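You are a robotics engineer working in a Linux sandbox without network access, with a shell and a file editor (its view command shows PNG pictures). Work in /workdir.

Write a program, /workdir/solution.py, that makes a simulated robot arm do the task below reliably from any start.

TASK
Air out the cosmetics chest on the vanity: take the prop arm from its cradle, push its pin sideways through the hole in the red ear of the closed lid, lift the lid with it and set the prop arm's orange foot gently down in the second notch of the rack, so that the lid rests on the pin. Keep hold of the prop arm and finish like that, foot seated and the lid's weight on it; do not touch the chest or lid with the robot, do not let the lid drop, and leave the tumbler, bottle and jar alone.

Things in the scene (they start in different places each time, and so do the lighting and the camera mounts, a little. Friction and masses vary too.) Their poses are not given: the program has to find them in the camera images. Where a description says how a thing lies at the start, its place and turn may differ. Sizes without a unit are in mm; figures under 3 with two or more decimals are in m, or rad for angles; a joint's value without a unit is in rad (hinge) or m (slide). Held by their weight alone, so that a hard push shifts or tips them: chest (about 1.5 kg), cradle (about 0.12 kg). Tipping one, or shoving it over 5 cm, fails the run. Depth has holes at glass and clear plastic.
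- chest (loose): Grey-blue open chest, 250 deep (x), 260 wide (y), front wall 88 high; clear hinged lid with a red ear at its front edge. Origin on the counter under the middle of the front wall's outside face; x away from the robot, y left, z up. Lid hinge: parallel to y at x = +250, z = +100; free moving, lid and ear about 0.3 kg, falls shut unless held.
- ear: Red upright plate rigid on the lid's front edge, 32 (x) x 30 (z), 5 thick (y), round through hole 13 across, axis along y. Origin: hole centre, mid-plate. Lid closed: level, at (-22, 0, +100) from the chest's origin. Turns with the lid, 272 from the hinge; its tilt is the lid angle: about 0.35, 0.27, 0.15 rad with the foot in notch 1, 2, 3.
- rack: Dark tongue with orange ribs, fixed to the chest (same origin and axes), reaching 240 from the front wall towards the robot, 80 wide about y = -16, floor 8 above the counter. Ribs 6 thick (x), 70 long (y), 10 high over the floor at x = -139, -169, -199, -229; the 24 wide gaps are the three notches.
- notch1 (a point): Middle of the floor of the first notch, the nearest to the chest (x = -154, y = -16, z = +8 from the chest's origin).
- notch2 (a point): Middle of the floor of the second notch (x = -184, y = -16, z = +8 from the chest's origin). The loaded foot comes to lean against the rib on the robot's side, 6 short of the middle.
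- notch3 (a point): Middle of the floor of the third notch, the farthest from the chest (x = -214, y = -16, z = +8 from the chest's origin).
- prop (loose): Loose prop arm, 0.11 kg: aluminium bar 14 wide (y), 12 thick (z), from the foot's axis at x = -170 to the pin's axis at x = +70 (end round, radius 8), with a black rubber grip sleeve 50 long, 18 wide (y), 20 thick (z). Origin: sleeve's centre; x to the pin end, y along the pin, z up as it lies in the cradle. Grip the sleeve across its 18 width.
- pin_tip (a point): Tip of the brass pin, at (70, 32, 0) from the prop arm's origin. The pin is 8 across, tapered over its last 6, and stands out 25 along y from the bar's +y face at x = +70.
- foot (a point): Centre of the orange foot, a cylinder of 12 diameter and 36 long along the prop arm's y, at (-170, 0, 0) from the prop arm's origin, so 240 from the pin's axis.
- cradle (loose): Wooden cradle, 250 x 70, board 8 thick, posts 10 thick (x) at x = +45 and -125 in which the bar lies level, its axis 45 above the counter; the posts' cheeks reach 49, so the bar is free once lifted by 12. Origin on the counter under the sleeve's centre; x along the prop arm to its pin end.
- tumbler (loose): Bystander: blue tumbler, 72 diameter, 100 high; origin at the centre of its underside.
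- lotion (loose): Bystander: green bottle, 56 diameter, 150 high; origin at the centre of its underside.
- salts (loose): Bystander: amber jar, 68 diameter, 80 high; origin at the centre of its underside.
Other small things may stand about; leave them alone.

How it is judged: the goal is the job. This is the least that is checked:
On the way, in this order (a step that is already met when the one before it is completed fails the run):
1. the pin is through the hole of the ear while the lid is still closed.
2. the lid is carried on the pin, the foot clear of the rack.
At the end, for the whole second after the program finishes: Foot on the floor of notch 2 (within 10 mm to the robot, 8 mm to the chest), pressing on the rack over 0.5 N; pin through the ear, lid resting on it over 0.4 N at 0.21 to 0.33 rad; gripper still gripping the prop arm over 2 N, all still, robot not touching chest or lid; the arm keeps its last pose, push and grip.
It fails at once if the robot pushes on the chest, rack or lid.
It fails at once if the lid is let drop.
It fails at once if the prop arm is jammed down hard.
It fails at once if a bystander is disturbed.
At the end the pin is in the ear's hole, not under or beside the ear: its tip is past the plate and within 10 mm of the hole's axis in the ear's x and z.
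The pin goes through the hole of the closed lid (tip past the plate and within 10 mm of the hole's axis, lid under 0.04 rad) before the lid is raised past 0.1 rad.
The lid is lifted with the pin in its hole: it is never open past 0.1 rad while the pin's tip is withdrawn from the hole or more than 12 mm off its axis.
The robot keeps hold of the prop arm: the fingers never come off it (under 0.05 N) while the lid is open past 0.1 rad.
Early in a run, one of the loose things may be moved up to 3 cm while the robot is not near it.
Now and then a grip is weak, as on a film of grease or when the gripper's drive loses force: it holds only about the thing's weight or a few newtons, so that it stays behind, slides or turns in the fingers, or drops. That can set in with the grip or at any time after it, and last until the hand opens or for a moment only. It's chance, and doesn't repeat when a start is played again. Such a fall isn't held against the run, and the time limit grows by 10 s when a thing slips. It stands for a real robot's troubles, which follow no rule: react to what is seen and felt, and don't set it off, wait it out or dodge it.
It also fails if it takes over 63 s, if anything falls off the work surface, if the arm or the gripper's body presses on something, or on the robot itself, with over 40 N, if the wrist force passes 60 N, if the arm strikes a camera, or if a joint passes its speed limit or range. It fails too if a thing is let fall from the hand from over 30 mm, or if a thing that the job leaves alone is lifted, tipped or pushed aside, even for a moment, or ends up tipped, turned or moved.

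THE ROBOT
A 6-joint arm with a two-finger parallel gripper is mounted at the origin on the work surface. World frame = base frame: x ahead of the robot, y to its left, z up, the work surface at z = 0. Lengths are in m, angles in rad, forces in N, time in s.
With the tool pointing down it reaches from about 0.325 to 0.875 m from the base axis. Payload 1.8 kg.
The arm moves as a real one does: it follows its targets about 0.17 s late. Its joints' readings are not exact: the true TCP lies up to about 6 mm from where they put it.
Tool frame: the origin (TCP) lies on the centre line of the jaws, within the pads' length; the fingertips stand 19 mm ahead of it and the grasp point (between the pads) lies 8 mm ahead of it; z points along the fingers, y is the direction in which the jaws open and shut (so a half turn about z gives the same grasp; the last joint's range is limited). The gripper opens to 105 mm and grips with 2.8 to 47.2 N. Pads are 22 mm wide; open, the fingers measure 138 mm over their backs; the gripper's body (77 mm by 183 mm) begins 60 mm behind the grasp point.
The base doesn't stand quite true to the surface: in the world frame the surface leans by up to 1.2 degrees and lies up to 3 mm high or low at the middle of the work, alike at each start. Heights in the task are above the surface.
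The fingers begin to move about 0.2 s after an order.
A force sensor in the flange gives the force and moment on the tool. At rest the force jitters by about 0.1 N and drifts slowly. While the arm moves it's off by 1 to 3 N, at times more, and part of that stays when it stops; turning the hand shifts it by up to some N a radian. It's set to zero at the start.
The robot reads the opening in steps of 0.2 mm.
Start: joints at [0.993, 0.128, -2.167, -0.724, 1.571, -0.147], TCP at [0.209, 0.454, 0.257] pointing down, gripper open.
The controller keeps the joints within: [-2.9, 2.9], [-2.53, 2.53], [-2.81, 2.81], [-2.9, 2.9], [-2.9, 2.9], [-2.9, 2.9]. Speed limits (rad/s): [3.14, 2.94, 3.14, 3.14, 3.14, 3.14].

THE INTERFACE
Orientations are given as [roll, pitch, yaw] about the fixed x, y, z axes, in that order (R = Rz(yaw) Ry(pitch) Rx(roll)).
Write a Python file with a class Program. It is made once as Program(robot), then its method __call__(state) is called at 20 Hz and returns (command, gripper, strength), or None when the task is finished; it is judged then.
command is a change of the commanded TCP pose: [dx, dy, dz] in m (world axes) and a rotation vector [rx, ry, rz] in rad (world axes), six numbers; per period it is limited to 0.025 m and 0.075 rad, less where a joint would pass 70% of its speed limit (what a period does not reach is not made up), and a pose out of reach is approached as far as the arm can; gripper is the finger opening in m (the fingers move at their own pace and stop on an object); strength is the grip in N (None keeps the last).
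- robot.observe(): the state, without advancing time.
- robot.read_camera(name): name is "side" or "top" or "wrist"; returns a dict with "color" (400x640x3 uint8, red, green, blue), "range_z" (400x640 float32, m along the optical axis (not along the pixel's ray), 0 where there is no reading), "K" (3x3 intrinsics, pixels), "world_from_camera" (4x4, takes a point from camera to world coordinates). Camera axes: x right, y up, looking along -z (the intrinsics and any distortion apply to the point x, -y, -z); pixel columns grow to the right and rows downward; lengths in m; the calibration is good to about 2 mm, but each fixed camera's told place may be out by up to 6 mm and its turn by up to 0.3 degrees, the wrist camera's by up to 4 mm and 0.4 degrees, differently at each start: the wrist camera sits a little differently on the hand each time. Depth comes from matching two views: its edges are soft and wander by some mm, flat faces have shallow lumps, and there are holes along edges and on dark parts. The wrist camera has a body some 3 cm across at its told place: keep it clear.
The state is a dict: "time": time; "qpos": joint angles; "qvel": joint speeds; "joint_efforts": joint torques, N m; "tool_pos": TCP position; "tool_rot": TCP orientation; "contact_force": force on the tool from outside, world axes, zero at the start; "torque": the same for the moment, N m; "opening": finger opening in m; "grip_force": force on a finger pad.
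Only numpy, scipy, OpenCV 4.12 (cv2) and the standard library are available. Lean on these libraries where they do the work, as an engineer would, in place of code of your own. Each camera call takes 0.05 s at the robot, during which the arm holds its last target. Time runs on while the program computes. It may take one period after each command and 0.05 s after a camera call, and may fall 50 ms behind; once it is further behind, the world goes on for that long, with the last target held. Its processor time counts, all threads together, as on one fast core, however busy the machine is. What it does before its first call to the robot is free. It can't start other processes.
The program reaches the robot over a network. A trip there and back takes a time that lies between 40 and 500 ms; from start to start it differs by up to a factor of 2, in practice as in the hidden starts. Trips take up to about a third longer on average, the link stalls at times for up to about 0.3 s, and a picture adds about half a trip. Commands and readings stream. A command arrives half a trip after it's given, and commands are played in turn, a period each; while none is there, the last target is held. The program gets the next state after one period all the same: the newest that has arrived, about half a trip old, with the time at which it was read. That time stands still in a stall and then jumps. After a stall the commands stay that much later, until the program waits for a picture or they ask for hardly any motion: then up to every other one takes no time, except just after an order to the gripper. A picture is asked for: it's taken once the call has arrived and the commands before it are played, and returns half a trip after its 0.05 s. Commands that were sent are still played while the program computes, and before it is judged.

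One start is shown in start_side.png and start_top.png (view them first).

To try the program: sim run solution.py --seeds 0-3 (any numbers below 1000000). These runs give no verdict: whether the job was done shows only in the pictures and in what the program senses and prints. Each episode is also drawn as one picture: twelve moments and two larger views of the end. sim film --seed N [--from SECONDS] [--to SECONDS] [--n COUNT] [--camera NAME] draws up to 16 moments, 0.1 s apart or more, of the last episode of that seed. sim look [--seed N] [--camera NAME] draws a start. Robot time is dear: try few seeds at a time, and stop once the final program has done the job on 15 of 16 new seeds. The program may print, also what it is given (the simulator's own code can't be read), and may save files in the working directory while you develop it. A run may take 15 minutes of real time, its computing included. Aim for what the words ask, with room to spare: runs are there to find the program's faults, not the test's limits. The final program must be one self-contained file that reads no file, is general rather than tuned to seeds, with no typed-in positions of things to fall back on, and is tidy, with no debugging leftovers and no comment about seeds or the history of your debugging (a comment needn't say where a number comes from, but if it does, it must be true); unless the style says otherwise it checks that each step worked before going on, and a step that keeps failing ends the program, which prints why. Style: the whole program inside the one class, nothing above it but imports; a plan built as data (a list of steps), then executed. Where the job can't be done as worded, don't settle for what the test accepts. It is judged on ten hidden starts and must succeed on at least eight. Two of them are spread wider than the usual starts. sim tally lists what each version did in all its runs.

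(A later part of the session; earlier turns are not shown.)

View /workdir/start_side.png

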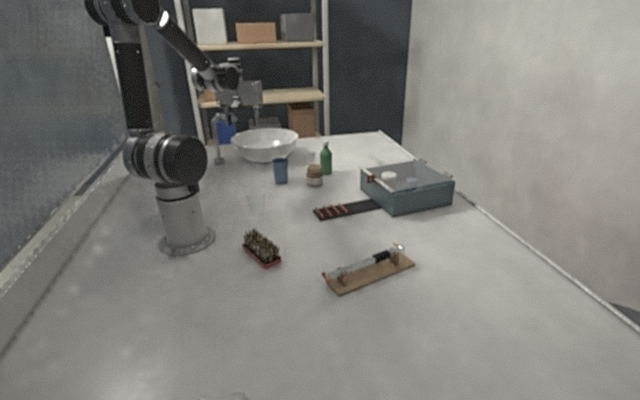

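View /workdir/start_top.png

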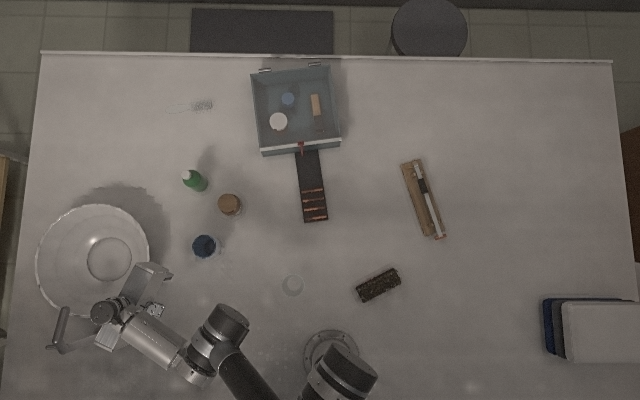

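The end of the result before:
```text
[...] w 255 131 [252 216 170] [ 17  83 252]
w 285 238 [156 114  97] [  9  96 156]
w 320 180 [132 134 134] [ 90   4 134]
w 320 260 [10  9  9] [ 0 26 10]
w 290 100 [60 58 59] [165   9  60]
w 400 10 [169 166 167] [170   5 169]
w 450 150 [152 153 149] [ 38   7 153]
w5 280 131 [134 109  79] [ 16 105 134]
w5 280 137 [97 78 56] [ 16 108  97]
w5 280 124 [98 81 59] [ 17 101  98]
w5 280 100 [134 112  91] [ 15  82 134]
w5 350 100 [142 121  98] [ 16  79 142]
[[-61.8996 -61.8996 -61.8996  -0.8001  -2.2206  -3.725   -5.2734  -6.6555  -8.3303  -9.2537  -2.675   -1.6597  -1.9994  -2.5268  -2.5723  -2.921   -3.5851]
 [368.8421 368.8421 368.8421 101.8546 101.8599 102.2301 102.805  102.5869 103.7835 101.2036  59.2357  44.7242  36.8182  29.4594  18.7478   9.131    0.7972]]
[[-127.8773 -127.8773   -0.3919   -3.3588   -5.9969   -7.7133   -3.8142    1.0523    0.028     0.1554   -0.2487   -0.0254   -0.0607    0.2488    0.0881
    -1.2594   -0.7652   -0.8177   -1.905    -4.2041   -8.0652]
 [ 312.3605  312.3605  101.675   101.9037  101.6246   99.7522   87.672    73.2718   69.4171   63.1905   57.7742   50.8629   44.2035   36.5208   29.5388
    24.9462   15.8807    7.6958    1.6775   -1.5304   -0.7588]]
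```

```bash
cd /workdir; cat > solution.py <<'E'
from collections import deque
from types import SimpleNamespace

import cv2
import numpy as np
from scipy import ndimage, optimize, stats
from scipy.spatial.transform import Rotation


class Program:
    """Props the chest's lid open with the prop arm, its foot in the second notch.

    Poses are 4x4 matrices, lengths are in m. The "hand" frame sits at the grasp
    point, x towards the wrist camera and z up the fingers. A "pitch" is positive
    when it raises the +x end.
    """

    class Failed(Exception):
        """A step's check did not hold."""

    class Slipped(Failed):
        """The prop arm is no longer held as it was gripped."""

    PERIOD = 0.05

    # Prop arm, in its own frame.
    PIN = np.array([0.070, 0.0, 0.0])
    TIP = np.array([0.070, 0.032, 0.0])
    FOOT = np.array([-0.170, 0.0, 0.0])
    PROP_LENGTH = 0.240

    # Chest, in its own frame.
    HOLE = np.array([-0.022, 0.0, 0.100])
    HINGE = np.array([0.250, 0.0, 0.100])
    LID_RADIUS = 0.272
    SEAT_X = -0.187       # foot's axis in notch 2, a little towards the rib it leans on
    SEAT_Z = 0.014        # foot's axis when on the rack's floor
    HOVER_Z = 0.036       # foot's axis while it passes over the ribs
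    BESIDE_Y = -0.045     # bar's axis, the pin's tip short of the ear
    INSERTED_Y = -0.015   # bar's axis, the pin through the ear

    # The hand leans towards the pin, which keeps the wrist high once the prop is raised.
    LEAN = 0.30
    OPEN = 0.055
    GRIP = 45.0

    def __init__(self, robot):
        cv2.setNumThreads(1)
        self.robot = robot
        self.state = None
        self.recent = deque(maxlen=6)
        self.target = None
        self.opening = self.OPEN
        self.strength = self.GRIP
        self.told_mount = self.mount = None
        self.chest = self.prop = self.held = None
        self.pinned = False
        self.plan = [
            ("survey", self.survey),
            ("find prop", self.find_prop),
            ("grip", self.grip),
            ("lift out", self.lift_out),
            ("carry", self.carry),
            ("align", self.align),
            ("insert", self.insert),
            ("raise lid", self.raise_lid),
            ("seat", self.seat),
        ]
        self.commands = self.execute()

    def __call__(self, state):
        self.state = state
        if not self.recent or state["time"] > self.recent[-1]["time"]:
            self.recent.append(state)
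        command = next(self.commands, None)
        return None if command is None else (command, self.opening, self.strength)

    def execute(self):
        self.target = self.hand_pose()
        for name, step in self.plan:
            try:
                yield from step()
            except self.Failed as why:
                print(f"{name}: {why}")
                yield from self.wait(1)
                self.look("wrist")
                return

    # ------------------------------------------------------------------ steps

    def survey(self):
        """Calibrate the wrist camera and find the chest and the prop arm from above."""
        self.calibrate_wrist_camera()
        maps = self.plan_view(self.look("top"))
        self.chest = self.detect_chest(maps)
        self.prop = self.detect_prop(maps)
        yield from self.wait(self.PERIOD)

    def find_prop(self):
        """Hover over the prop arm and measure it with the wrist camera."""
        above = self.pose(z=0.09) @ self.grasp_pose()
        high = max(self.target[2, 3], above[2, 3])
        yield from self.move([self.pose(z=high - above[2, 3]) @ above, above], 0.38)
        view = self.look("wrist")
        self.prop = self.fit_prop(view, self.detect_prop(self.plan_view(view)))
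        if self.prop is None:
            raise self.Failed("the wrist camera does not see the prop arm")

    def grip(self):
        """Close the fingers on the sleeve."""
        yield from self.move([self.grasp_pose()], 0.14)
        self.opening = 0.0
        yield from self.wait(2.0, lambda: self.state["grip_force"] > 0.8 * self.GRIP)
        self.held = np.linalg.inv(self.hand_pose()) @ self.prop
        self.check_hold(0.006)

    def lift_out(self):
        """Lift the prop arm free and see that it came along."""
        yield from self.move([self.pose(z=0.022) @ self.target], 0.08)
        self.check_hold()

    def carry(self):
        """Bring the pin above and beside the ear and measure the chest from there."""
        goal = self.pose(z=0.045) @ self.hand_for(self.prop_at(0.0, self.HOVER_Z, -0.065))
        rise = self.pose(z=max(goal[2, 3] - self.target[2, 3], 0.0)) @ self.target
        yield from self.move([rise, goal], 0.22)
        self.measure_chest(self.check_hold(), 0.05)

    def align(self):
        """Line the pin up with the hole, comparing the two in the same picture."""
        goal = self.hand_for(self.prop_at(0.0, self.HOVER_Z, self.BESIDE_Y))
        yield from self.move([self.pose(z=self.target[2, 3] - goal[2, 3]) @ goal, goal], 0.10)
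        for _ in range(5):
            self.measure_chest(self.check_hold(), 0.012)
            miss = (self.HOLE - self.in_chest(self.TIP)) * [1, 0, 1]
            if np.linalg.norm(miss) < 0.001:
                return
            yield from self.move([self.shifted(miss)], 0.02)
        raise self.Failed("the pin does not line up with the hole")

    def insert(self):
        """Push the pin through the ear, stopping if it meets the plate."""
        rest = self.force()
        goal = self.shifted([0, self.INSERTED_Y - self.in_chest(self.PIN)[1], 0])
        yield from self.move([goal], 0.03, stop=lambda: rest[1] - self.force(2)[1] > 4.0)
        view = self.check_hold()
        self.measure_chest(view, 0.012)
        tip = self.in_chest(self.TIP) - self.HOLE
        if tip[1] < 0.012 or np.hypot(tip[0], tip[2]) > 0.005:
            raise self.Failed("the pin did not go through the hole")
        self.pinned = True

    def raise_lid(self):
        """Swing the lid up on the pin while the foot skims over the ribs to notch 2."""
        top = self.lid_angle(self.SEAT_X, self.HOVER_Z)
        yield from self.move([self.hand_for(self.prop_at(a, self.HOVER_Z, self.INSERTED_Y))
                              for a in np.linspace(0.01, top, 12)], 0.05)
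        self.measure_wall(self.check_hold())

    def seat(self):
        yield from self.move([self.hand_over_notch(z) for z in np.linspace(self.HOVER_Z, self.SEAT_Z + 0.004, 4)], 0.03)
        for z in np.arange(0.003, -0.0051, -0.001):
            self.measure_wall(self.check_hold())
            yield from self.move([self.hand_over_notch(self.SEAT_Z + z)], 0.01)
            yield from self.wait(0.4)
        for _ in range(4):
            self.measure_wall(self.check_hold())
            yield from self.wait(0.6)

    # --------------------------------------------------------------- geometry

    @staticmethod
    def pose(x=0.0, y=0.0, z=0.0, roll=0.0, pitch=0.0, yaw=0.0):
        matrix = np.eye(4)
        matrix[:3, :3] = Rotation.from_euler("xyz", [roll, -pitch, yaw]).as_matrix()
        matrix[:3, 3] = x, y, z
        return matrix

    @staticmethod
    def apply(pose, points):
        return points @ pose[:3, :3].T + pose[:3, 3]

    @staticmethod
    def local(pose, points):
        return (points - pose[:3, 3]) @ pose[:3, :3]

    @staticmethod
    def heading(pose):
        return np.arctan2(pose[1, 0], pose[0, 0])

    @staticmethod
    def grid(*axes):
        return np.stack(np.meshgrid(*axes), -1).reshape(-1, len(axes))

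    def in_chest(self, prop_point):
        """A point of the prop arm, as last seen, in the chest's frame."""
        return self.local(self.chest, self.apply(self.prop, prop_point))

    def shifted(self, offset):
        """The hand's target moved along the chest's axes."""
        return self.pose(*self.chest[:3, :3] @ offset) @ self.target

    def grasp_pose(self):
        return self.prop @ self.pose(z=-0.002, pitch=-self.LEAN)

    def prop_at(self, lid, foot_z, y):
        """Prop's pose in the chest's frame: pin on the hole's axis, foot at a height."""
        pin = self.HINGE + self.LID_RADIUS * np.array([-np.cos(lid), 0, np.sin(lid)])
        pitch = np.arcsin((pin[2] - foot_z) / self.PROP_LENGTH)
        return self.pose(pin[0], y, pin[2], pitch=pitch) @ self.pose(*-self.PIN)

    def lid_angle(self, foot_x, foot_z):
        """The lid's angle that puts the pinned prop's foot at the given place."""
        return optimize.brentq(
            lambda lid: self.apply(self.prop_at(lid, foot_z, 0), self.FOOT)[0] - foot_x, -0.2, 0.5)

    def hand_for(self, prop_in_chest):
        return self.chest @ prop_in_chest @ np.linalg.inv(self.held)

    def hand_over_notch(self, foot_z):
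        lid = self.lid_angle(self.SEAT_X, foot_z)
        return self.hand_for(self.prop_at(lid, foot_z, self.INSERTED_Y))

    # ------------------------------------------------------- motion and touch

    def hand_pose(self):
        roll, pitch, yaw = self.state["tool_rot"]
        tool = self.pose(*self.state["tool_pos"], roll, -pitch, yaw)
        return tool @ self.pose(z=0.008, roll=np.pi)

    def force(self, samples=4):
        """Mean of the latest wrist forces, along the chest's axes."""
        latest = [state["contact_force"] for state in self.recent][-samples:]
        return np.mean(latest, axis=0) @ self.chest[:3, :3]

    def wait(self, seconds, until=lambda: False):
        for _ in range(round(seconds / self.PERIOD)):
            yield np.zeros(6)
            if until():
                return

    def at_rest(self):
        near = np.linalg.norm((self.hand_pose() - self.target)[:3, 3]) < 0.004
        track = [state["tool_pos"] for state in self.recent][-3:]
        return near and np.ptp(track, axis=0).max() < 0.0004

    def move(self, waypoints, speed, turn_rate=0.8, stop=lambda: False):
        """Lead the hand through the waypoints with rounded corners, then let it settle."""
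        start = self.target[:3, :3].copy()
        knots = np.array([[*pose[:3, 3], *Rotation.from_matrix(pose[:3, :3] @ start.T).as_rotvec()]
                          for pose in [self.target, *waypoints]])
        legs = np.linalg.norm(np.diff(knots, axis=0).reshape(-1, 2, 3), axis=2)
        ticks = np.r_[0, np.cumsum((legs / [speed, turn_rate]).max(axis=1) + 1e-6)] / self.PERIOD
        ramp = 4 if speed > 0.15 else 2
        samples = np.arange(1 - ramp, np.ceil(ticks[-1]) + ramp + 1)
        path = np.column_stack([np.interp(samples, ticks, column) for column in knots.T])
        for point in ndimage.uniform_filter1d(path, 2 * ramp + 1, axis=0, mode="nearest"):
            goal = self.pose(*point[:3])
            goal[:3, :3] = Rotation.from_rotvec(point[3:]).as_matrix() @ start
            turn = Rotation.from_matrix(goal[:3, :3] @ self.target[:3, :3].T).as_rotvec()
            command = np.r_[(goal - self.target)[:3, 3], turn]
            self.target = goal
            yield command
            if stop():
                break
        yield from self.wait(0.2)
        yield from self.wait(1.2, self.at_rest)

    def check_hold(self, tolerance=0.003):
        """Measure the prop arm in the hand anew and return the picture; raise if it slipped."""
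        view = self.look("wrist")
        expected = view.hand @ self.held
        seen = self.fit_prop(view, expected)
        if seen is None or self.state["grip_force"] < 0.5 * self.strength:
            raise self.Slipped("the grip does not hold the prop arm")
        self.prop, self.held = seen, np.linalg.inv(view.hand) @ seen
        if np.linalg.norm(self.apply(seen, self.PIN) - self.apply(expected, self.PIN)) > tolerance:
            raise self.Slipped("the prop arm moved in the fingers")
        return view

    # ----------------------------------------------------------------- vision

    @staticmethod
    def rays(picture):
        """Each pixel's ray in the camera's frame, one unit deep."""
        rows, columns = np.indices(picture["range_z"].shape)
        (fx, _, cx), (_, fy, cy), _ = picture["K"]
        return np.dstack([(columns - cx) / fx, (cy - rows) / fy, -np.ones(rows.shape)])

    def calibrate_wrist_camera(self):
        """Correct the camera's told place on the hand by where it sees the fingertips."""
        picture = self.robot.read_camera("wrist")
        self.state = self.robot.observe()
        self.told_mount = np.linalg.inv(self.hand_pose()) @ picture["world_from_camera"]
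        points = self.apply(self.told_mount, self.rays(picture) * picture["range_z"][..., None])
        points = points[(np.abs(points) < [0.018, 0.08, 0.02]).all(axis=2)]
        tips = []
        for finger in (points[points[:, 1] > 0], points[points[:, 1] < 0]):
            if len(finger) < 100:
                raise self.Failed("the wrist camera does not see the fingers")
            front = np.percentile(finger[:, 0], 70)
            face = finger[np.abs(finger[:, 0] - front) < 0.0015]
            end = np.percentile(face[:, 2], 1)
            tips.append([front, face[face[:, 2] < end + 0.015, 1].mean(), end])
        error = np.mean(tips, axis=0) - [0.011, 0.0, -0.011]
        self.mount = self.pose(*-np.clip(error, -0.005, 0.005)) @ self.told_mount

    def look(self, name):
        """Take a picture; its points and rays are given in the frame of the counter it shows."""
        picture = self.robot.read_camera(name)
        camera, hand = picture["world_from_camera"], None
        if name == "wrist":
            hand = camera @ np.linalg.inv(self.told_mount)
            camera = hand @ self.mount
        rays, depth = self.rays(picture), picture["range_z"]
        sample = self.apply(camera, rays[::8, ::8] * depth[::8, ::8, None])
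        sample = sample[np.abs(sample[..., 2]) < 0.035]
        if len(sample) < 100:
            raise self.Failed(f"the {name} camera does not see the counter")
        design = np.c_[sample[:, :2], np.ones(len(sample))]
        plane = np.array([0, 0, np.median(sample[:, 2])])
        for loss in ("soft_l1", "cauchy"):
            plane = optimize.least_squares(lambda p: design @ p - sample[:, 2], plane,
                                           lambda p: design.copy(), loss=loss, f_scale=0.001).x
        counter = self.pose(z=plane[2], roll=plane[1], pitch=plane[0])
        eye = np.linalg.inv(counter) @ camera
        rays = rays @ eye[:3, :3].T
        return SimpleNamespace(
            counter=counter, hand=hand, eye=eye[:3, 3], rays=rays, valid=depth > 0,
            points=eye[:3, 3] + rays * depth[..., None], color=picture["color"])

    def plan_view(self, view, cell=0.004):
        """Maps of height, ridges and dark parts, as seen from straight above."""
        keep = view.valid & (np.abs(view.points - [0.6, 0, 0.1]) < [0.45, 0.7, 0.12]).all(axis=2)
        points, value = view.points[keep], view.color[keep].max(axis=1)
        if view.hand is not None:
            in_hand = self.local(np.linalg.inv(view.counter) @ view.hand, points)
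            scene = (in_hand[:, 2] < -0.018) | (np.abs(in_hand[:, 0]) > 0.045)
            points, value = points[scene], value[scene]
        corner = points[:, :2].min(axis=0)
        cells = np.rint((points[:, :2] - corner) / cell).astype(int)
        shape = cells.max(axis=0) + 1
        index = np.ravel_multi_index(cells.T, shape)
        count, height, shade = (np.bincount(index, weights, shape.prod()).reshape(shape)
                                for weights in (None, points[:, 2], value))
        nearest = tuple(ndimage.distance_transform_edt(count == 0, False or None, False, True))
        height, shade = height[nearest] / count[nearest], shade[nearest] / count[nearest]
        return SimpleNamespace(
            counter=view.counter, corner=corner, cell=cell, height=height, seen=count > 0,
            ridge=np.clip(ndimage.white_tophat(ndimage.median_filter(height, 2), 9) / 0.008 - 0.4, 0, 1),
            dark=np.clip(3.0 - 5.0 * shade / np.median(value), 0, 1))

    def match(self, maps, seeds, template):
        """Best x, y, yaw and score of a template of (map, points, weight) placed on seed cells."""
        seeds = np.argwhere(seeds & maps.seen)
        seeds = seeds[::len(seeds) // 700 + 1]
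        best = (0.0, 0.0, 0.0, -np.inf)
        for yaw in np.radians(np.arange(-180, 180, 2.5)) if len(seeds) else ():
            turn = np.array([[np.cos(yaw), np.sin(yaw)], [-np.sin(yaw), np.cos(yaw)]]) / maps.cell
            score = 0.0
            for image, points, weight in template:
                cells = seeds[:, None] + np.rint(points @ turn).astype(int)
                index = np.ravel_multi_index(cells.T, image.shape, mode="clip")
                score = score + weight * image.take(index).mean(axis=0)
            if score.max() > best[3]:
                best = (*(maps.corner + maps.cell * seeds[score.argmax()]), yaw, score.max())
        return best

    def detect_chest(self, maps):
        """Rough pose of the chest: the dark rack ending at the lid's front edge."""
        along = np.linspace(-0.15, 0.06, 8)
        lid_high = ndimage.maximum_filter(np.abs(maps.height - 0.1) < 0.012, 2) * 1.0
        x, y, yaw, score = self.match(maps, (maps.dark > 0.5) & (maps.height < 0.016), [
            (maps.dark, self.grid(along, [-0.03, 0.03]), 0.5),
            (maps.dark, self.grid(along, [-0.05, 0.05]), -0.5),
            (lid_high, self.grid([0.075], np.linspace(-0.105, 0.137, 12)), 0.5),
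            (lid_high, self.grid([0.055], np.linspace(-0.105, 0.137, 6)), -0.5)])
        if score < 0.5:
            raise self.Failed("the chest is not in sight")
        return maps.counter @ self.pose(x, y, yaw=yaw) @ self.pose(0.080, 0.016)

    def detect_prop(self, maps):
        """Rough pose of the prop arm: a long narrow ridge with a dark sleeve."""
        along = np.linspace(-0.16, 0.065, 16)
        sleeve = np.linspace(-0.02, 0.02, 5)
        x, y, yaw, score = self.match(maps, (maps.dark > 0.5) & (maps.ridge > 0.5), [
            (maps.ridge, self.grid(along, [0]), 0.7),
            (maps.ridge, self.grid(along[::2], [-0.022, 0.022]), -0.5),
            (maps.dark, self.grid(sleeve, [-0.003, 0.003]), 0.3),
            (maps.dark, self.grid([-0.09, -0.06, -0.032, 0.032, 0.05], [0]), -0.3)])
        if score < 0.55:
            raise self.Failed("the prop arm is not in sight")
        axis = (np.outer(along, [np.cos(yaw), np.sin(yaw)]) + [x, y] - maps.corner) / maps.cell
        top = ndimage.map_coordinates(ndimage.maximum_filter(maps.height, 2), axis.T,
                                      order=0, mode="nearest")
        slope, z = stats.siegelslopes(top - np.where(np.abs(along) < 0.025, 0.010, 0.006), along)
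        return maps.counter @ self.pose(x, y, z, pitch=np.arctan(slope), yaw=yaw)

    @staticmethod
    def prop_distance(points):
        """Signed distance from points, in the prop's frame, to its surface."""
        x, y, z = np.moveaxis(points, -1, 0)
        from_pin = np.hypot(x - 0.070, z)
        parts = [(np.maximum(np.abs(x + 0.050) - 0.120, np.abs(z) - 0.006), np.abs(y) - 0.007),
                 (np.maximum(np.abs(x) - 0.025, np.abs(z) - 0.010), np.abs(y) - 0.009),
                 (from_pin - 0.008, np.abs(y) - 0.007),
                 (from_pin - 0.004, np.abs(y - 0.016) - 0.016),
                 (np.hypot(x + 0.170, z) - 0.006, np.abs(y) - 0.018)]
        return np.min([np.maximum(profile, width) for profile, width in parts], axis=0)

    def fit_prop(self, view, guess):
        """Fit the prop's shape to the depth near a guessed pose; None if it is not there."""
        cloud = self.local(np.linalg.inv(view.counter) @ guess, view.points[view.valid][::3])
        cloud = cloud[(np.abs(cloud - [-0.05, 0.005, 0]) < [0.145, 0.04, 0.025]).all(axis=1)]
        # Beside the bar there are only fingers and the cradle's posts.
        cloud = cloud[(np.abs(cloud[:, 0]) > 0.022) | (np.abs(cloud[:, 1]) < 0.006)]
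        change = np.zeros(6)
        for reach in (0.008, 0.003):
            near = cloud[self.prop_distance(self.local(self.pose(*change), cloud)) < reach]
            if len(near) < 150:
                return None
            change = optimize.least_squares(
                lambda p: self.prop_distance(self.local(self.pose(*p * [1, 1, 1, 0, 1, 1]), near)),
                change, loss="cauchy", f_scale=reach / 4, x_scale=[1, 1, 1, 10, 10, 10],
                ftol=1e-4, max_nfev=20).x * [1, 1, 1, 0, 1, 1]
        cloud = self.local(self.pose(*change), cloud)
        on = cloud[np.abs(self.prop_distance(cloud)) < 0.0015]
        covered = np.histogram(on[:, 0], np.arange(-0.045, 0.076, 0.01))[0] > 5
        if covered.mean() < 0.75 or ((on[:, 0] > 0.06) & (on[:, 1] > 0.01)).sum() < 15:
            return None
        return guess @ self.pose(*change)

    def on_counter(self, view):
        """The chest's pose, standing on the counter as this picture shows it."""
        chest = np.linalg.inv(view.counter) @ self.chest
        return self.pose(*chest[:2, 3], yaw=self.heading(chest))

    def measure_chest(self, view, reach):
        """Refine the closed chest's pose: turn from the lid's edge, place from the ear."""
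        chest = self.on_counter(view)
        points = self.local(chest, view.points)
        x, y, z = np.moveaxis(points, -1, 0)
        strip = view.valid & (np.abs(z - 0.102) < 0.004) & (np.abs(x + 0.005) < reach + 0.01)
        columns = np.flatnonzero(strip.sum(axis=0) > 4)[::4]
        edge = points[np.where(strip, x, np.inf).argmin(axis=0)[columns], columns]
        if len(edge) > 40:
            chest = chest @ self.pose(yaw=-np.arctan(stats.siegelslopes(edge[:, 0], edge[:, 1])[0]))

        red, green, blue = np.moveaxis(cv2.GaussianBlur(view.color, (3, 3), 0.6) * 1.0, -1, 0)
        is_red = (red > 1.35 * green + 3) & (green - blue < 0.3 * (red - green))
        crest = (is_red & view.valid & (np.abs(z - 0.115) < 0.003)
                 & (np.abs(x - self.HOLE[0]) < reach + 0.016) & (np.abs(y) < reach))
        if crest.sum() < 60:
            raise self.Failed("the ear of the closed lid is not in sight")
        labels = ndimage.label(is_red)[0]
        rays = view.rays[labels == np.bincount(labels[crest]).argmax()]
        top = np.median(z[crest])
        outline = self.local(chest, view.eye + rays * (top - view.eye[2]) / rays[:, 2:])
        side = np.median(self.local(chest, view.points[crest])[:, 1])
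        end = np.percentile(outline[np.abs(outline[:, 1] - side) < 0.002, 0], 0.5)
        self.chest = view.counter @ chest @ self.pose(end + 0.038, side, top - 0.115)

    def measure_wall(self, view):
        """Refine the open chest's pose from its front wall and the counter."""
        chest = self.on_counter(view)
        points = self.local(chest, view.points[view.valid][::3])
        wall = points[(np.abs(points - [0, 0, 0.048]) < [0.012, 0.11, 0.028]).all(axis=1)]
        if len(wall) < 50:
            raise self.Failed("the chest's front wall is not in sight")
        self.chest = view.counter @ chest @ self.pose(x=np.median(wall[:, 0]))
E
cat > harness.py <<'E'

import pickle,time,os
np.set_printoptions(precision=1,suppress=True,linewidth=200)
Base=Program
class Program(Base):
    def __init__(s,robot):
        s.pics=[];s.log=[];s.rid=None;s.cur=''
        class R:
            observe=staticmethod(robot.observe)
            def read_camera(_,n):
                c=robot.read_camera(n);s.pics.append((n,s.state['time'],s.cur,c,s.held,s.chest));return c
        Base.__init__(s,R())
    def v(s,T):
        return None if T is None else np.r_[T[:3,3],Rotation.from_matrix(T[:3,:3]).as_euler('xyz')*[1,-1,1]]*1e3
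    def p(s,*a):print(f"{s.state['time']:.2f} {s.cur}",*a)
    def __call__(s,st):
        try:r=Base.__call__(s,st)
        except Exception:
            import traceback;print(traceback.format_exc());r=None
        s.log.append((st,s.target,s.cur))
        if r is None:
            n='d/r_%d.pkl'%(abs(s.pics[0][3]['K'][0,0]*1e4)%1e5);print('saved',n)
            pickle.dump((s.pics,s.log,s.told_mount,s.mount),open(n,'wb'))
        else:r=s.inject(r)
        return r
    def inject(s,r):return r
    def calibrate_wrist_camera(s):
        Base.calibrate_wrist_camera(s);s.p('cal',(s.mount-s.told_mount)[:3,3]*1e3)
    def match(s,*a):
        t=time.process_time();r=Base.match(s,*a);s.p('match',np.array(r)*1e3,round(time.process_time()-t,2));return r
    def check_hold(s,*a,**k):
        try:return Base.check_hold(s,*a,**k)
        finally:s.p('held',s.v(s.held),'F',s.force(),'M',s.state['torque']*100,'g %.1f %.1f'%(s.state['grip_force'],s.state['opening']*1e3))
    def measure_chest(s,*a):
        r=Base.measure_chest(s,*a);s.p('   chest',s.v(s.chest),'tip',(s.in_chest(s.TIP)-s.HOLE)*1e3);return r
    def measure_wall(s,*a):
        r=Base.measure_wall(s,*a);s.p('   wall',s.v(s.chest)[:3],'foot',s.in_chest(s.FOOT)*1e3,'R %.1f'%(np.hypot(*(s.in_chest(s.PIN)-s.HINGE)[::2])*1e3));return r
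def _w(n):
    f=getattr(Base,n)
    def g(s,*a,**k):
        s.cur=n;s.t0=s.state['time'];return (yield from f(s,*a,**k))
    setattr(Program,n,g)
for _n in 'survey find_prop grip lift_out carry align insert raise_lid seat confirm put_down let_go withdraw take_load lower_lid stand_back unseat'.split():
    if hasattr(Base,_n):_w(_n)
E
cat solution.py harness.py > dev.py; sim run dev.py --seeds 1-3
```

```text
seed 1: ran (36.42 s, 0.14 s of it while the program computed)
  peaks (forces smoothed over 0.04 s; joint_speed as a share of its limit): {'wrist_N': 12.47, 'joint_speed': 0.29}
  printed:
    0.11 survey cal [ 3.  -2.8 -1.7]
    0.11 survey match [622.  144.  174.5 577.9] 0.02
    0.11 survey match [ 554.  -232.   261.8  973.6] 0.02
    3.92 find_prop match [ 558.  -236.   261.8  994.2] 0.01
    5.88 grip held [  1.9  -0.2   1.3  -0.3 297.7   2. ] F [-2.9  0.7  1. ] M [20.5 -6.1 -2.3] g 44.3 17.7
    6.87 lift_out held [  2.   -0.4   1.2  -0.3 299.9   2.1] F [-2.8 -0.1 -0.7] M [  8.  -29.1  -0.1] g 45.0 17.7
    9.71 carry held [  1.9  -0.4   1.2  -0.8 300.    3.8] F [-4.6  0.  -0.9] M [-1.9 -6.  -1.5] g 45.0 17.7
    9.71 carry    chest [716.6 150.5 -10.4  16.1 -17.8 167.6] tip [-16.1  -6.4  51.8]
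    11.19 align held [  1.9  -0.4   1.3  -0.3 299.1   2.2] F [-4.5  0.2 -1.1] M [-0.8 -5.7 -1.4] g 45.0 17.7
    11.19 align    chest [715.5 150.1 -10.4  16.2 -17.7 168.4] tip [  1.6 -12.3   1.7]
    12.03 align held [  1.9  -0.4   1.2  -0.2 299.7   1.8] F [-4.6 -0.1 -1.2] M [-2.  -6.1 -1.6] g 45.0 17.7
    12.03 align    chest [715.5 150.  -10.4  16.2 -17.6 166.6] tip [ -0.5 -12.3  -0.8]
    13.67 insert held [  1.9  -0.3   1.2  -0.1 300.1   1.4] F [-4.4  0.  -1. ] M [-1.1 -7.5 -1.6] g 45.0 17.7
    13.67 insert    chest [715.1 150.3 -10.4  15.8 -17.9 166.8] tip [-0.8 16.7 -2. ]
    16.21 raise_lid held [  1.8  -0.3   1.2  -1.4 301.8   5.6] F [-8.7  0.5 -3.6] M [-7.5 72.1 10.2] g 45.0 17.7
    16.21 raise_lid    wall [715.5 150.4  -9.7] foot [-183.8  -15.    36.4] R 269.9
    17.34 seat held [  1.9  -0.3   1.3  -0.6 303.7   2.9] F [-10.   -0.4  -3.6] M [-25.2  84.4  -5.8] g 45.0 17.7
    17.34 seat    wall [716.1 150.5  -9.6] foot [-183.5  -14.2   19.2] R 269.8
    18.48 seat held [  1.9  -0.4   1.3  -0.4 304.3   2.4] F [-9.9 -0.8 -3.3] M [-26.8  83.   -8.5] g 45.0 17.7
    18.48 seat    wall [716.3 150.5  -9.6] foot [-184.1  -14.3   17.7] R 269.7
    19.68 seat held [  1.9  -0.4   1.3  -0.9 304.6   4. ] F [-10.2  -0.3  -3.3] M [-17.2  87.3   3.4] g 45.0 17.7
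    19.68 seat    wall [716.7 150.6  -9.7] foot [-183.7  -14.7   17.3] R 269.6
    21.92 seat held [  1.8  -0.4   1.3  -1.9 304.    7.4] F [-9.8  1.1 -3.4] M [-6.6 85.2 15.1] g 45.0 17.7
    21.92 seat    wall [717.4 150.7  -9.7] foot [-183.4  -15.2   16.7] R 269.7
    23.11 seat held [  1.9  -0.5   1.3  -1.8 304.5   7. ] F [-10.2   0.4  -3.1] M [-20.5  88.    1.7] g 45.0 17.7
    23.11 seat    wall [717.7 150.7  -9.7] foot [-183.9  -14.5   15.1] R 269.7
    24.19 seat held [  1.9  -0.2   1.3  -0.9 302.5   3.9] F [-10.    0.2  -3.1] M [-18.2  94.5   2.9] g 45.0 17.7
    24.19 seat    wall [718.5 150.9  -9.7] foot [-184.2  -13.7   14.6] R 269.6
    26.48 seat held [  1.9  -0.2   1.3   0.2 297.2   0.4] F [-10.3  -0.2  -2.3] M [-18.8 107.3  -4.8] g 45.0 17.7
    26.48 seat    wall [719.4 151.   -9.7] foot [-184.5  -13.8   14.1] R 269.6
    27.62 seat held [  1.9  -0.2   1.3   0.1 288.2   0.8] F [-12.1   0.2   2.2] M [ -7.6 124.1   1.5] g 45.0 17.7
    27.62 seat    wall [719.9 151.1  -9.7] foot [-184.7  -14.6   13.8] R 269.4
    29.86 seat held [  2.   -0.3   1.3  -0.7 276.    3.5] F [-12.8   0.4   5.1] M [ -8.7 151.    1.8] g 45.0 17.7
    29.86 seat    wall [720.4 151.2  -9.7] foot [-184.6  -15.3   13.7] R 269.2
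    32.10 seat held [  1.8  -0.2   1.3   0.6 260.   -1.2] F [-13.9   0.7   7.2] M [-14.6 160.1   5.9] g 45.0 17.7
    32.10 seat    wall [721.  151.3  -9.7] foot [-184.7  -14.7   13.9] R 269.1
    32.84 seat held [  1.8  -0.4   1.3   0.  260.4   1. ] F [-14.    0.7   7.2] M [-15.9 162.2   5.8] g 45.0 17.7
    32.84 seat    wall [720.9 151.3  -9.7] foot [-184.6  -15.3   13.7] R 269.2
    33.58 seat held [  1.8  -0.5   1.3   0.1 260.5   0.8] F [-13.9   0.7   7.3] M [-15.1 162.5   6. ] g 45.0 17.7
    33.58 seat    wall [721.  151.3  -9.7] foot [-184.7  -15.3   13.7] R 269.3
    34.32 seat held [  1.9  -0.3   1.3  -0.  260.1   1.2] F [-13.9   0.7   7.2] M [-14.8 162.1   6.3] g 45.0 17.7
    34.32 seat    wall [721.  151.3  -9.6] foot [-184.6  -15.2   13.7] R 269.2
    saved d/r_70895.pkl
seed 2: ran (35.62 s, 0.15 s of it while the program computed)
  peaks (forces smoothed over 0.04 s; joint_speed as a share of its limit): {'wrist_N': 13.96, 'joint_speed': 0.29}
  printed:
    0.09 survey cal [ 4.6  0.6 -1. ]
    0.09 survey match [630.   -4.  -87.3 637.7] 0.02
    0.09 survey match [ 602.  -216.   174.5  966.6] 0.02
    3.90 find_prop match [ 594.9 -211.2  130.9 1000. ] 0.01
    5.83 grip held [  2.4  -0.4   2.3  -1.3 299.1   3.2] F [-1.3 -1.4  0.4] M [  2.5 -17.4  -4.2] g 45.0 17.7
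    6.79 lift_out held [  2.4  -0.3   2.3  -1.4 300.7   3.4] F [-0.9 -1.1 -1.7] M [  4.6 -32.7  -1.7] g 45.0 17.7
    9.17 carry held [  2.4  -0.4   2.3  -2.  299.7   5.4] F [-1.7 -1.5 -1.2] M [-1.  -9.  -2.5] g 45.0 17.7
    9.17 carry    chest [ 699.6    8.9  -12.3    6.9  -19.4 -143.9] tip [ 11.8 -35.9  56.9]
    10.73 align held [  2.4  -0.3   2.3  -1.7 301.1   4.4] F [-1.8 -1.5 -1.5] M [ -2.5 -10.4  -2.5] g 45.0 17.7
    10.73 align    chest [ 699.1    8.8  -12.2    5.9  -20.1 -145.6] tip [  0.3 -12.3   1.3]
    11.45 align held [  2.3  -0.4   2.3  -1.5 299.9   3.8] F [-1.8 -1.5 -1.2] M [ -1.2 -11.5  -1.6] g 45.0 17.7
    11.45 align    chest [ 699.2    8.9  -12.1    5.9  -19.  -146. ] tip [ -0.4 -12.5  -0.9]
    13.07 insert held [  2.3  -0.3   2.3  -2.1 301.1   5.7] F [-1.9 -1.7 -1.1] M [ -0.6 -11.6  -2.7] g 45.0 17.7
    13.07 insert    chest [ 698.2    9.3  -12.1    5.9  -20.  -145.3] tip [ 0.9 16.8 -0.4]
    15.49 raise_lid held [  2.3  -0.5   2.3  -2.  299.8   5.5] F [-3.4 -1.  -2.7] M [ 9.7 58.   3.6] g 45.0 17.7
    15.49 raise_lid    wall [699.5   9.2 -11.7] foot [-184.8  -14.2   37.4] R 270.5
    16.60 seat held [  2.3  -0.4   2.3  -2.2 303.    6. ] F [-4.8 -0.8 -2.3] M [14.2 74.7  8.8] g 45.0 17.7
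    16.60 seat    wall [700.    9.1 -11.6] foot [-183.5  -14.5   18.9] R 270.0
    17.77 seat held [  2.4  -0.3   2.3  -2.8 305.6   8.1] F [-5.2 -0.9 -2.5] M [16.3 77.8  9.3] g 45.0 17.7
    17.77 seat    wall [700.    9.1 -11.6] foot [-183.6  -14.6   17.8] R 270.0
    18.83 seat held [  2.4  -0.3   2.4  -1.8 304.6   4.8] F [-5.2 -1.2 -2.2] M [11.6 76.5  4.8] g 45.0 17.7
    18.83 seat    wall [700.8   9.  -11.6] foot [-184.3  -13.9   17.2] R 270.0
    20.05 seat held [  2.3  -0.3   2.3  -1.4 304.1   3.5] F [-5.3 -2.  -2.2] M [ 3.8 75.8 -8.3] g 45.0 17.7
    20.05 seat    wall [701.8   8.8 -11.6] foot [-185.   -14.1   15.9] R 270.0
    21.18 seat held [  2.4  -0.4   2.4  -2.3 305.5   6.4] F [-5.4 -1.4 -2.3] M [ 8.6 78.6  0.5] g 45.0 17.7
    21.18 seat    wall [702.6   8.7 -11.7] foot [-183.8  -14.9   15.3] R 270.0
    22.30 seat held [  2.4  -0.4   2.3  -2.8 302.6   8.1] F [-5.4 -1.  -2. ] M [16.6 85.5 12. ] g 45.0 17.7
    22.30 seat    wall [703.5   8.6 -11.7] foot [-184.6  -14.8   14.5] R 270.1
    24.57 seat held [  2.4  -0.3   2.3  -1.9 297.5   5.1] F [-5.2 -2.3 -1.2] M [-7.3 88.3 -3.6] g 45.0 17.7
    24.57 seat    wall [704.7   8.4 -11.7] foot [-184.9  -13.6   14.1] R 270.0
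    26.85 seat held [  2.4  -0.4   2.3  -2.7 287.7   7.7] F [-7.2 -1.4  4.2] M [15.9 99.8  3.6] g 45.0 17.7
    26.85 seat    wall [705.6   8.3 -11.7] foot [-184.9  -14.1   14. ] R 269.5
    29.12 seat held [  2.5  -0.5   2.4  -2.6 272.9   7.3] F [-8.6 -1.8  8.9] M [ 16.1 117.3   1.8] g 45.0 17.7
    29.12 seat    wall [706.8   8.1 -11.7] foot [-185.1  -14.2   14.2] R 269.4
    31.38 seat held [  2.2  -0.4   2.4  -1.6 254.6   3.8] F [-8.8 -1.7 10.7] M [ 7.  98.7 10.3] g 45.0 17.7
    31.38 seat    wall [708.1   7.9 -11.7] foot [-185.   -13.5   14. ] R 269.3
    32.10 seat held [  2.2  -0.2   2.4  -1.6 255.1   3.8] F [-8.9 -1.8 10.7] M [ 7.3 97.8 11.9] g 45.0 17.7
    32.10 seat    wall [708.    7.9 -11.7] foot [-184.9  -13.2   13.9] R 269.4
    32.83 seat held [  2.2  -0.4   2.4  -2.6 254.4   7.8] F [-8.9 -1.7 10.9] M [ 5.7 97.7 13.1] g 45.0 17.7
    32.83 seat    wall [708.1   7.9 -11.7] foot [-185.1  -14.1   14.1] R 269.3
    33.56 seat held [  2.3  -0.5   2.4  -2.  253.8   5.3] F [-8.8 -1.6 10.8] M [ 5.6 97.6 10.4] g 45.0 17.7
    33.56 seat    wall [708.1   7.9 -11.7] foot [-185.1  -13.7   14.2] R 269.2
    saved d/r_70895.pkl
seed 3: ran (36.17 s, 0.17 s of it while the program computed)
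  peaks (forces smoothed over 0.04 s; joint_speed as a share of its limit): {'wrist_N': 9.7, 'joint_speed': 0.31}
  printed:
    0.10 survey cal [ 1.1  0.2 -2.9]
    0.10 survey match [622.  -56.   87.3 560.6] 0.02
    0.10 survey match [ 526.  -248.  -261.8  995.3] 0.02
    3.93 find_prop match [ 526.  -240.8 -261.8 1000. ] 0.01
    5.93 grip held [  2.6  -0.2   1.5  -1.6 298.7   5.5] F [ 0.6 -1.5 -0.6] M [ 14.  -31.1   2.1] g 44.6 17.7
    6.92 lift_out held [  2.6  -0.3   1.5  -1.1 299.9   3.8] F [-0.1 -2.1 -1.9] M [-13.3 -28.8  -0.7] g 45.0 17.7
    9.10 carry held [  2.6  -0.5   1.5  -0.6 300.2   2.1] F [ 0.3 -1.6 -1.4] M [-3.4 -7.  -0.6] g 45.0 17.7
    9.10 carry    chest [711.4 -41.8 -11.9  16.6 -19.1  35.7] tip [-10.6 -23.2  56.3]
    10.57 align held [  2.7  -0.4   1.5  -1.  299.7   3.4] F [-0.1 -1.7 -1.4] M [-3.7 -8.1 -1.6] g 45.0 17.7
    10.57 align    chest [711.2 -42.2 -12.   16.4 -19.5  33.9] tip [  0.8 -12.    1.8]
    11.29 align held [  2.6  -0.4   1.5  -0.7 299.8   2.4] F [ 0.4 -1.5 -1.3] M [-4.4 -7.3 -2. ] g 45.0 17.7
    11.29 align    chest [711.1 -42.2 -12.   16.3 -20.   34.3] tip [ -0.6 -11.7  -0.8]
    11.97 align held [  2.7  -0.4   1.4  -0.5 300.3   1.8] F [ 0.3 -1.7 -1.4] M [-6.3 -8.3 -1.5] g 45.0 17.7
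    11.97 align    chest [711.3 -42.1 -12.   16.5 -18.8  32.2] tip [ -0.6 -11.8  -0.8]
    13.57 insert held [  2.6  -0.5   1.5  -1.9 300.5   6.6] F [ 0.3 -1.8 -1.4] M [-4.  -8.  -1.9] g 45.0 17.7
    13.57 insert    chest [710.4 -41.8 -12.1  16.1 -19.6  34.2] tip [ 0.4 16.6 -0.1]
    16.00 raise_lid held [  2.7  -0.5   1.5  -1.4 300.5   4.9] F [-1.  -1.3 -1.6] M [-0.7 54.3  5.5] g 45.0 17.7
    16.00 raise_lid    wall [711.1 -41.8 -10.8] foot [-184.6  -13.9   36.1] R 269.8
    17.14 seat held [  2.7  -0.4   1.5  -1.9 301.8   6.3] F [-2.5 -0.9 -1.2] M [-3.  69.3  8.9] g 45.0 17.7
    17.14 seat    wall [711.2 -41.8 -10.8] foot [-183.   -14.5   19.3] R 269.3
    18.27 seat held [  2.6  -0.3   1.5  -1.2 303.9   4. ] F [-2.6 -1.9 -1. ] M [-12.3  72.4  -3.3] g 45.0 17.7
    18.27 seat    wall [711.2 -41.8 -10.8] foot [-183.   -13.9   18. ] R 269.3
    20.51 seat held [  2.7  -0.4   1.5  -2.2 303.3   7.6] F [-2.8 -1.1 -1.1] M [ 0.7 71.7 11.8] g 45.0 17.7
    20.51 seat    wall [711.2 -41.8 -10.8] foot [-183.2  -15.6   17.3] R 269.2
    21.59 seat held [  2.6  -0.3   1.5  -1.7 302.1   5.6] F [-2.3 -1.1 -1.4] M [-0.5 68.5 11.4] g 45.0 17.7
    21.59 seat    wall [711.2 -41.8 -10.7] foot [-183.9  -14.6   16.1] R 269.3
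    22.77 seat held [  2.7  -0.5   1.5  -1.5 303.7   5. ] F [-2.5 -2.2 -1. ] M [-16.5  73.2  -6.1] g 45.0 17.7
    22.77 seat    wall [711.1 -41.8 -10.8] foot [-183.   -14.7   15.2] R 269.3
    24.05 seat held [  2.6  -0.4   1.5  -1.2 302.2   4. ] F [-3.5 -2.1 -0.4] M [-12.2  87.7  -0.6] g 45.0 17.7
    24.05 seat    wall [711.3 -41.8 -10.8] foot [-183.5  -14.4   14.5] R 269.3
    25.18 seat held [  2.7  -0.3   1.5  -0.5 298.3   1.6] F [-3.9 -1.8 -0. ] M [-8.2 99.9  3.4] g 45.0 17.7
    25.18 seat    wall [711.8 -41.8 -10.8] foot [-184.   -14.3   14. ] R 269.2
    27.42 seat held [  2.7  -0.5   1.5  -1.5 291.    5.1] F [-3.9 -2.5  0.9] M [-19.3 119.9  -5.2] g 45.0 17.7
    27.42 seat    wall [712.4 -41.7 -10.8] foot [-184.4  -14.8   13.3] R 269.1
    29.65 seat held [  2.7  -0.4   1.5  -2.1 279.3   7.3] F [-5.7 -3.   5.2] M [-26.5 141.6  -0.8] g 45.0 17.7
    29.65 seat    wall [712.7 -41.7 -10.8] foot [-184.6  -14.6   13.3] R 268.8
    31.88 seat held [  2.6  -0.4   1.5  -1.6 263.6   5.5] F [-5.8 -3.4  6.7] M [-45.1 148.2   0.2] g 45.0 17.7
    31.88 seat    wall [713.5 -41.7 -10.8] foot [-184.6  -13.7   13.2] R 268.8
    32.62 seat held [  2.7  -0.4   1.5  -1.9 262.9   6.7] F [-5.9 -3.3  6.8] M [-44.4 146.1   1.1] g 45.0 17.7
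    32.62 seat    wall [713.5 -41.7 -10.8] foot [-184.7  -13.9   13.4] R 268.8
    33.35 seat held [  2.6  -0.3   1.5  -1.4 263.5   4.8] F [-5.8 -3.4  6.6] M [-44.6 146.2   0.5] g 45.0 17.7
    33.35 seat    wall [713.5 -41.7 -10.8] foot [-184.6  -13.6   13.3] R 268.7
    34.08 seat held [  2.6  -0.4   1.5  -1.4 263.6   4.5] F [-5.9 -3.4  6.8] M [-44.5 147.8   0.6] g 45.0 17.7
    34.08 seat    wall [713.5 -41.7 -10.8] foot [-184.6  -13.6   13.3] R 268.7
    saved d/r_70895.pkl
seed 1 drawn, picture: /workdir/pics/film_5_1.png
seed 2 drawn, picture: /workdir/pics/film_5_2.png
seed 3 drawn, picture: /workdir/pics/film_5_3.png
3 run
```

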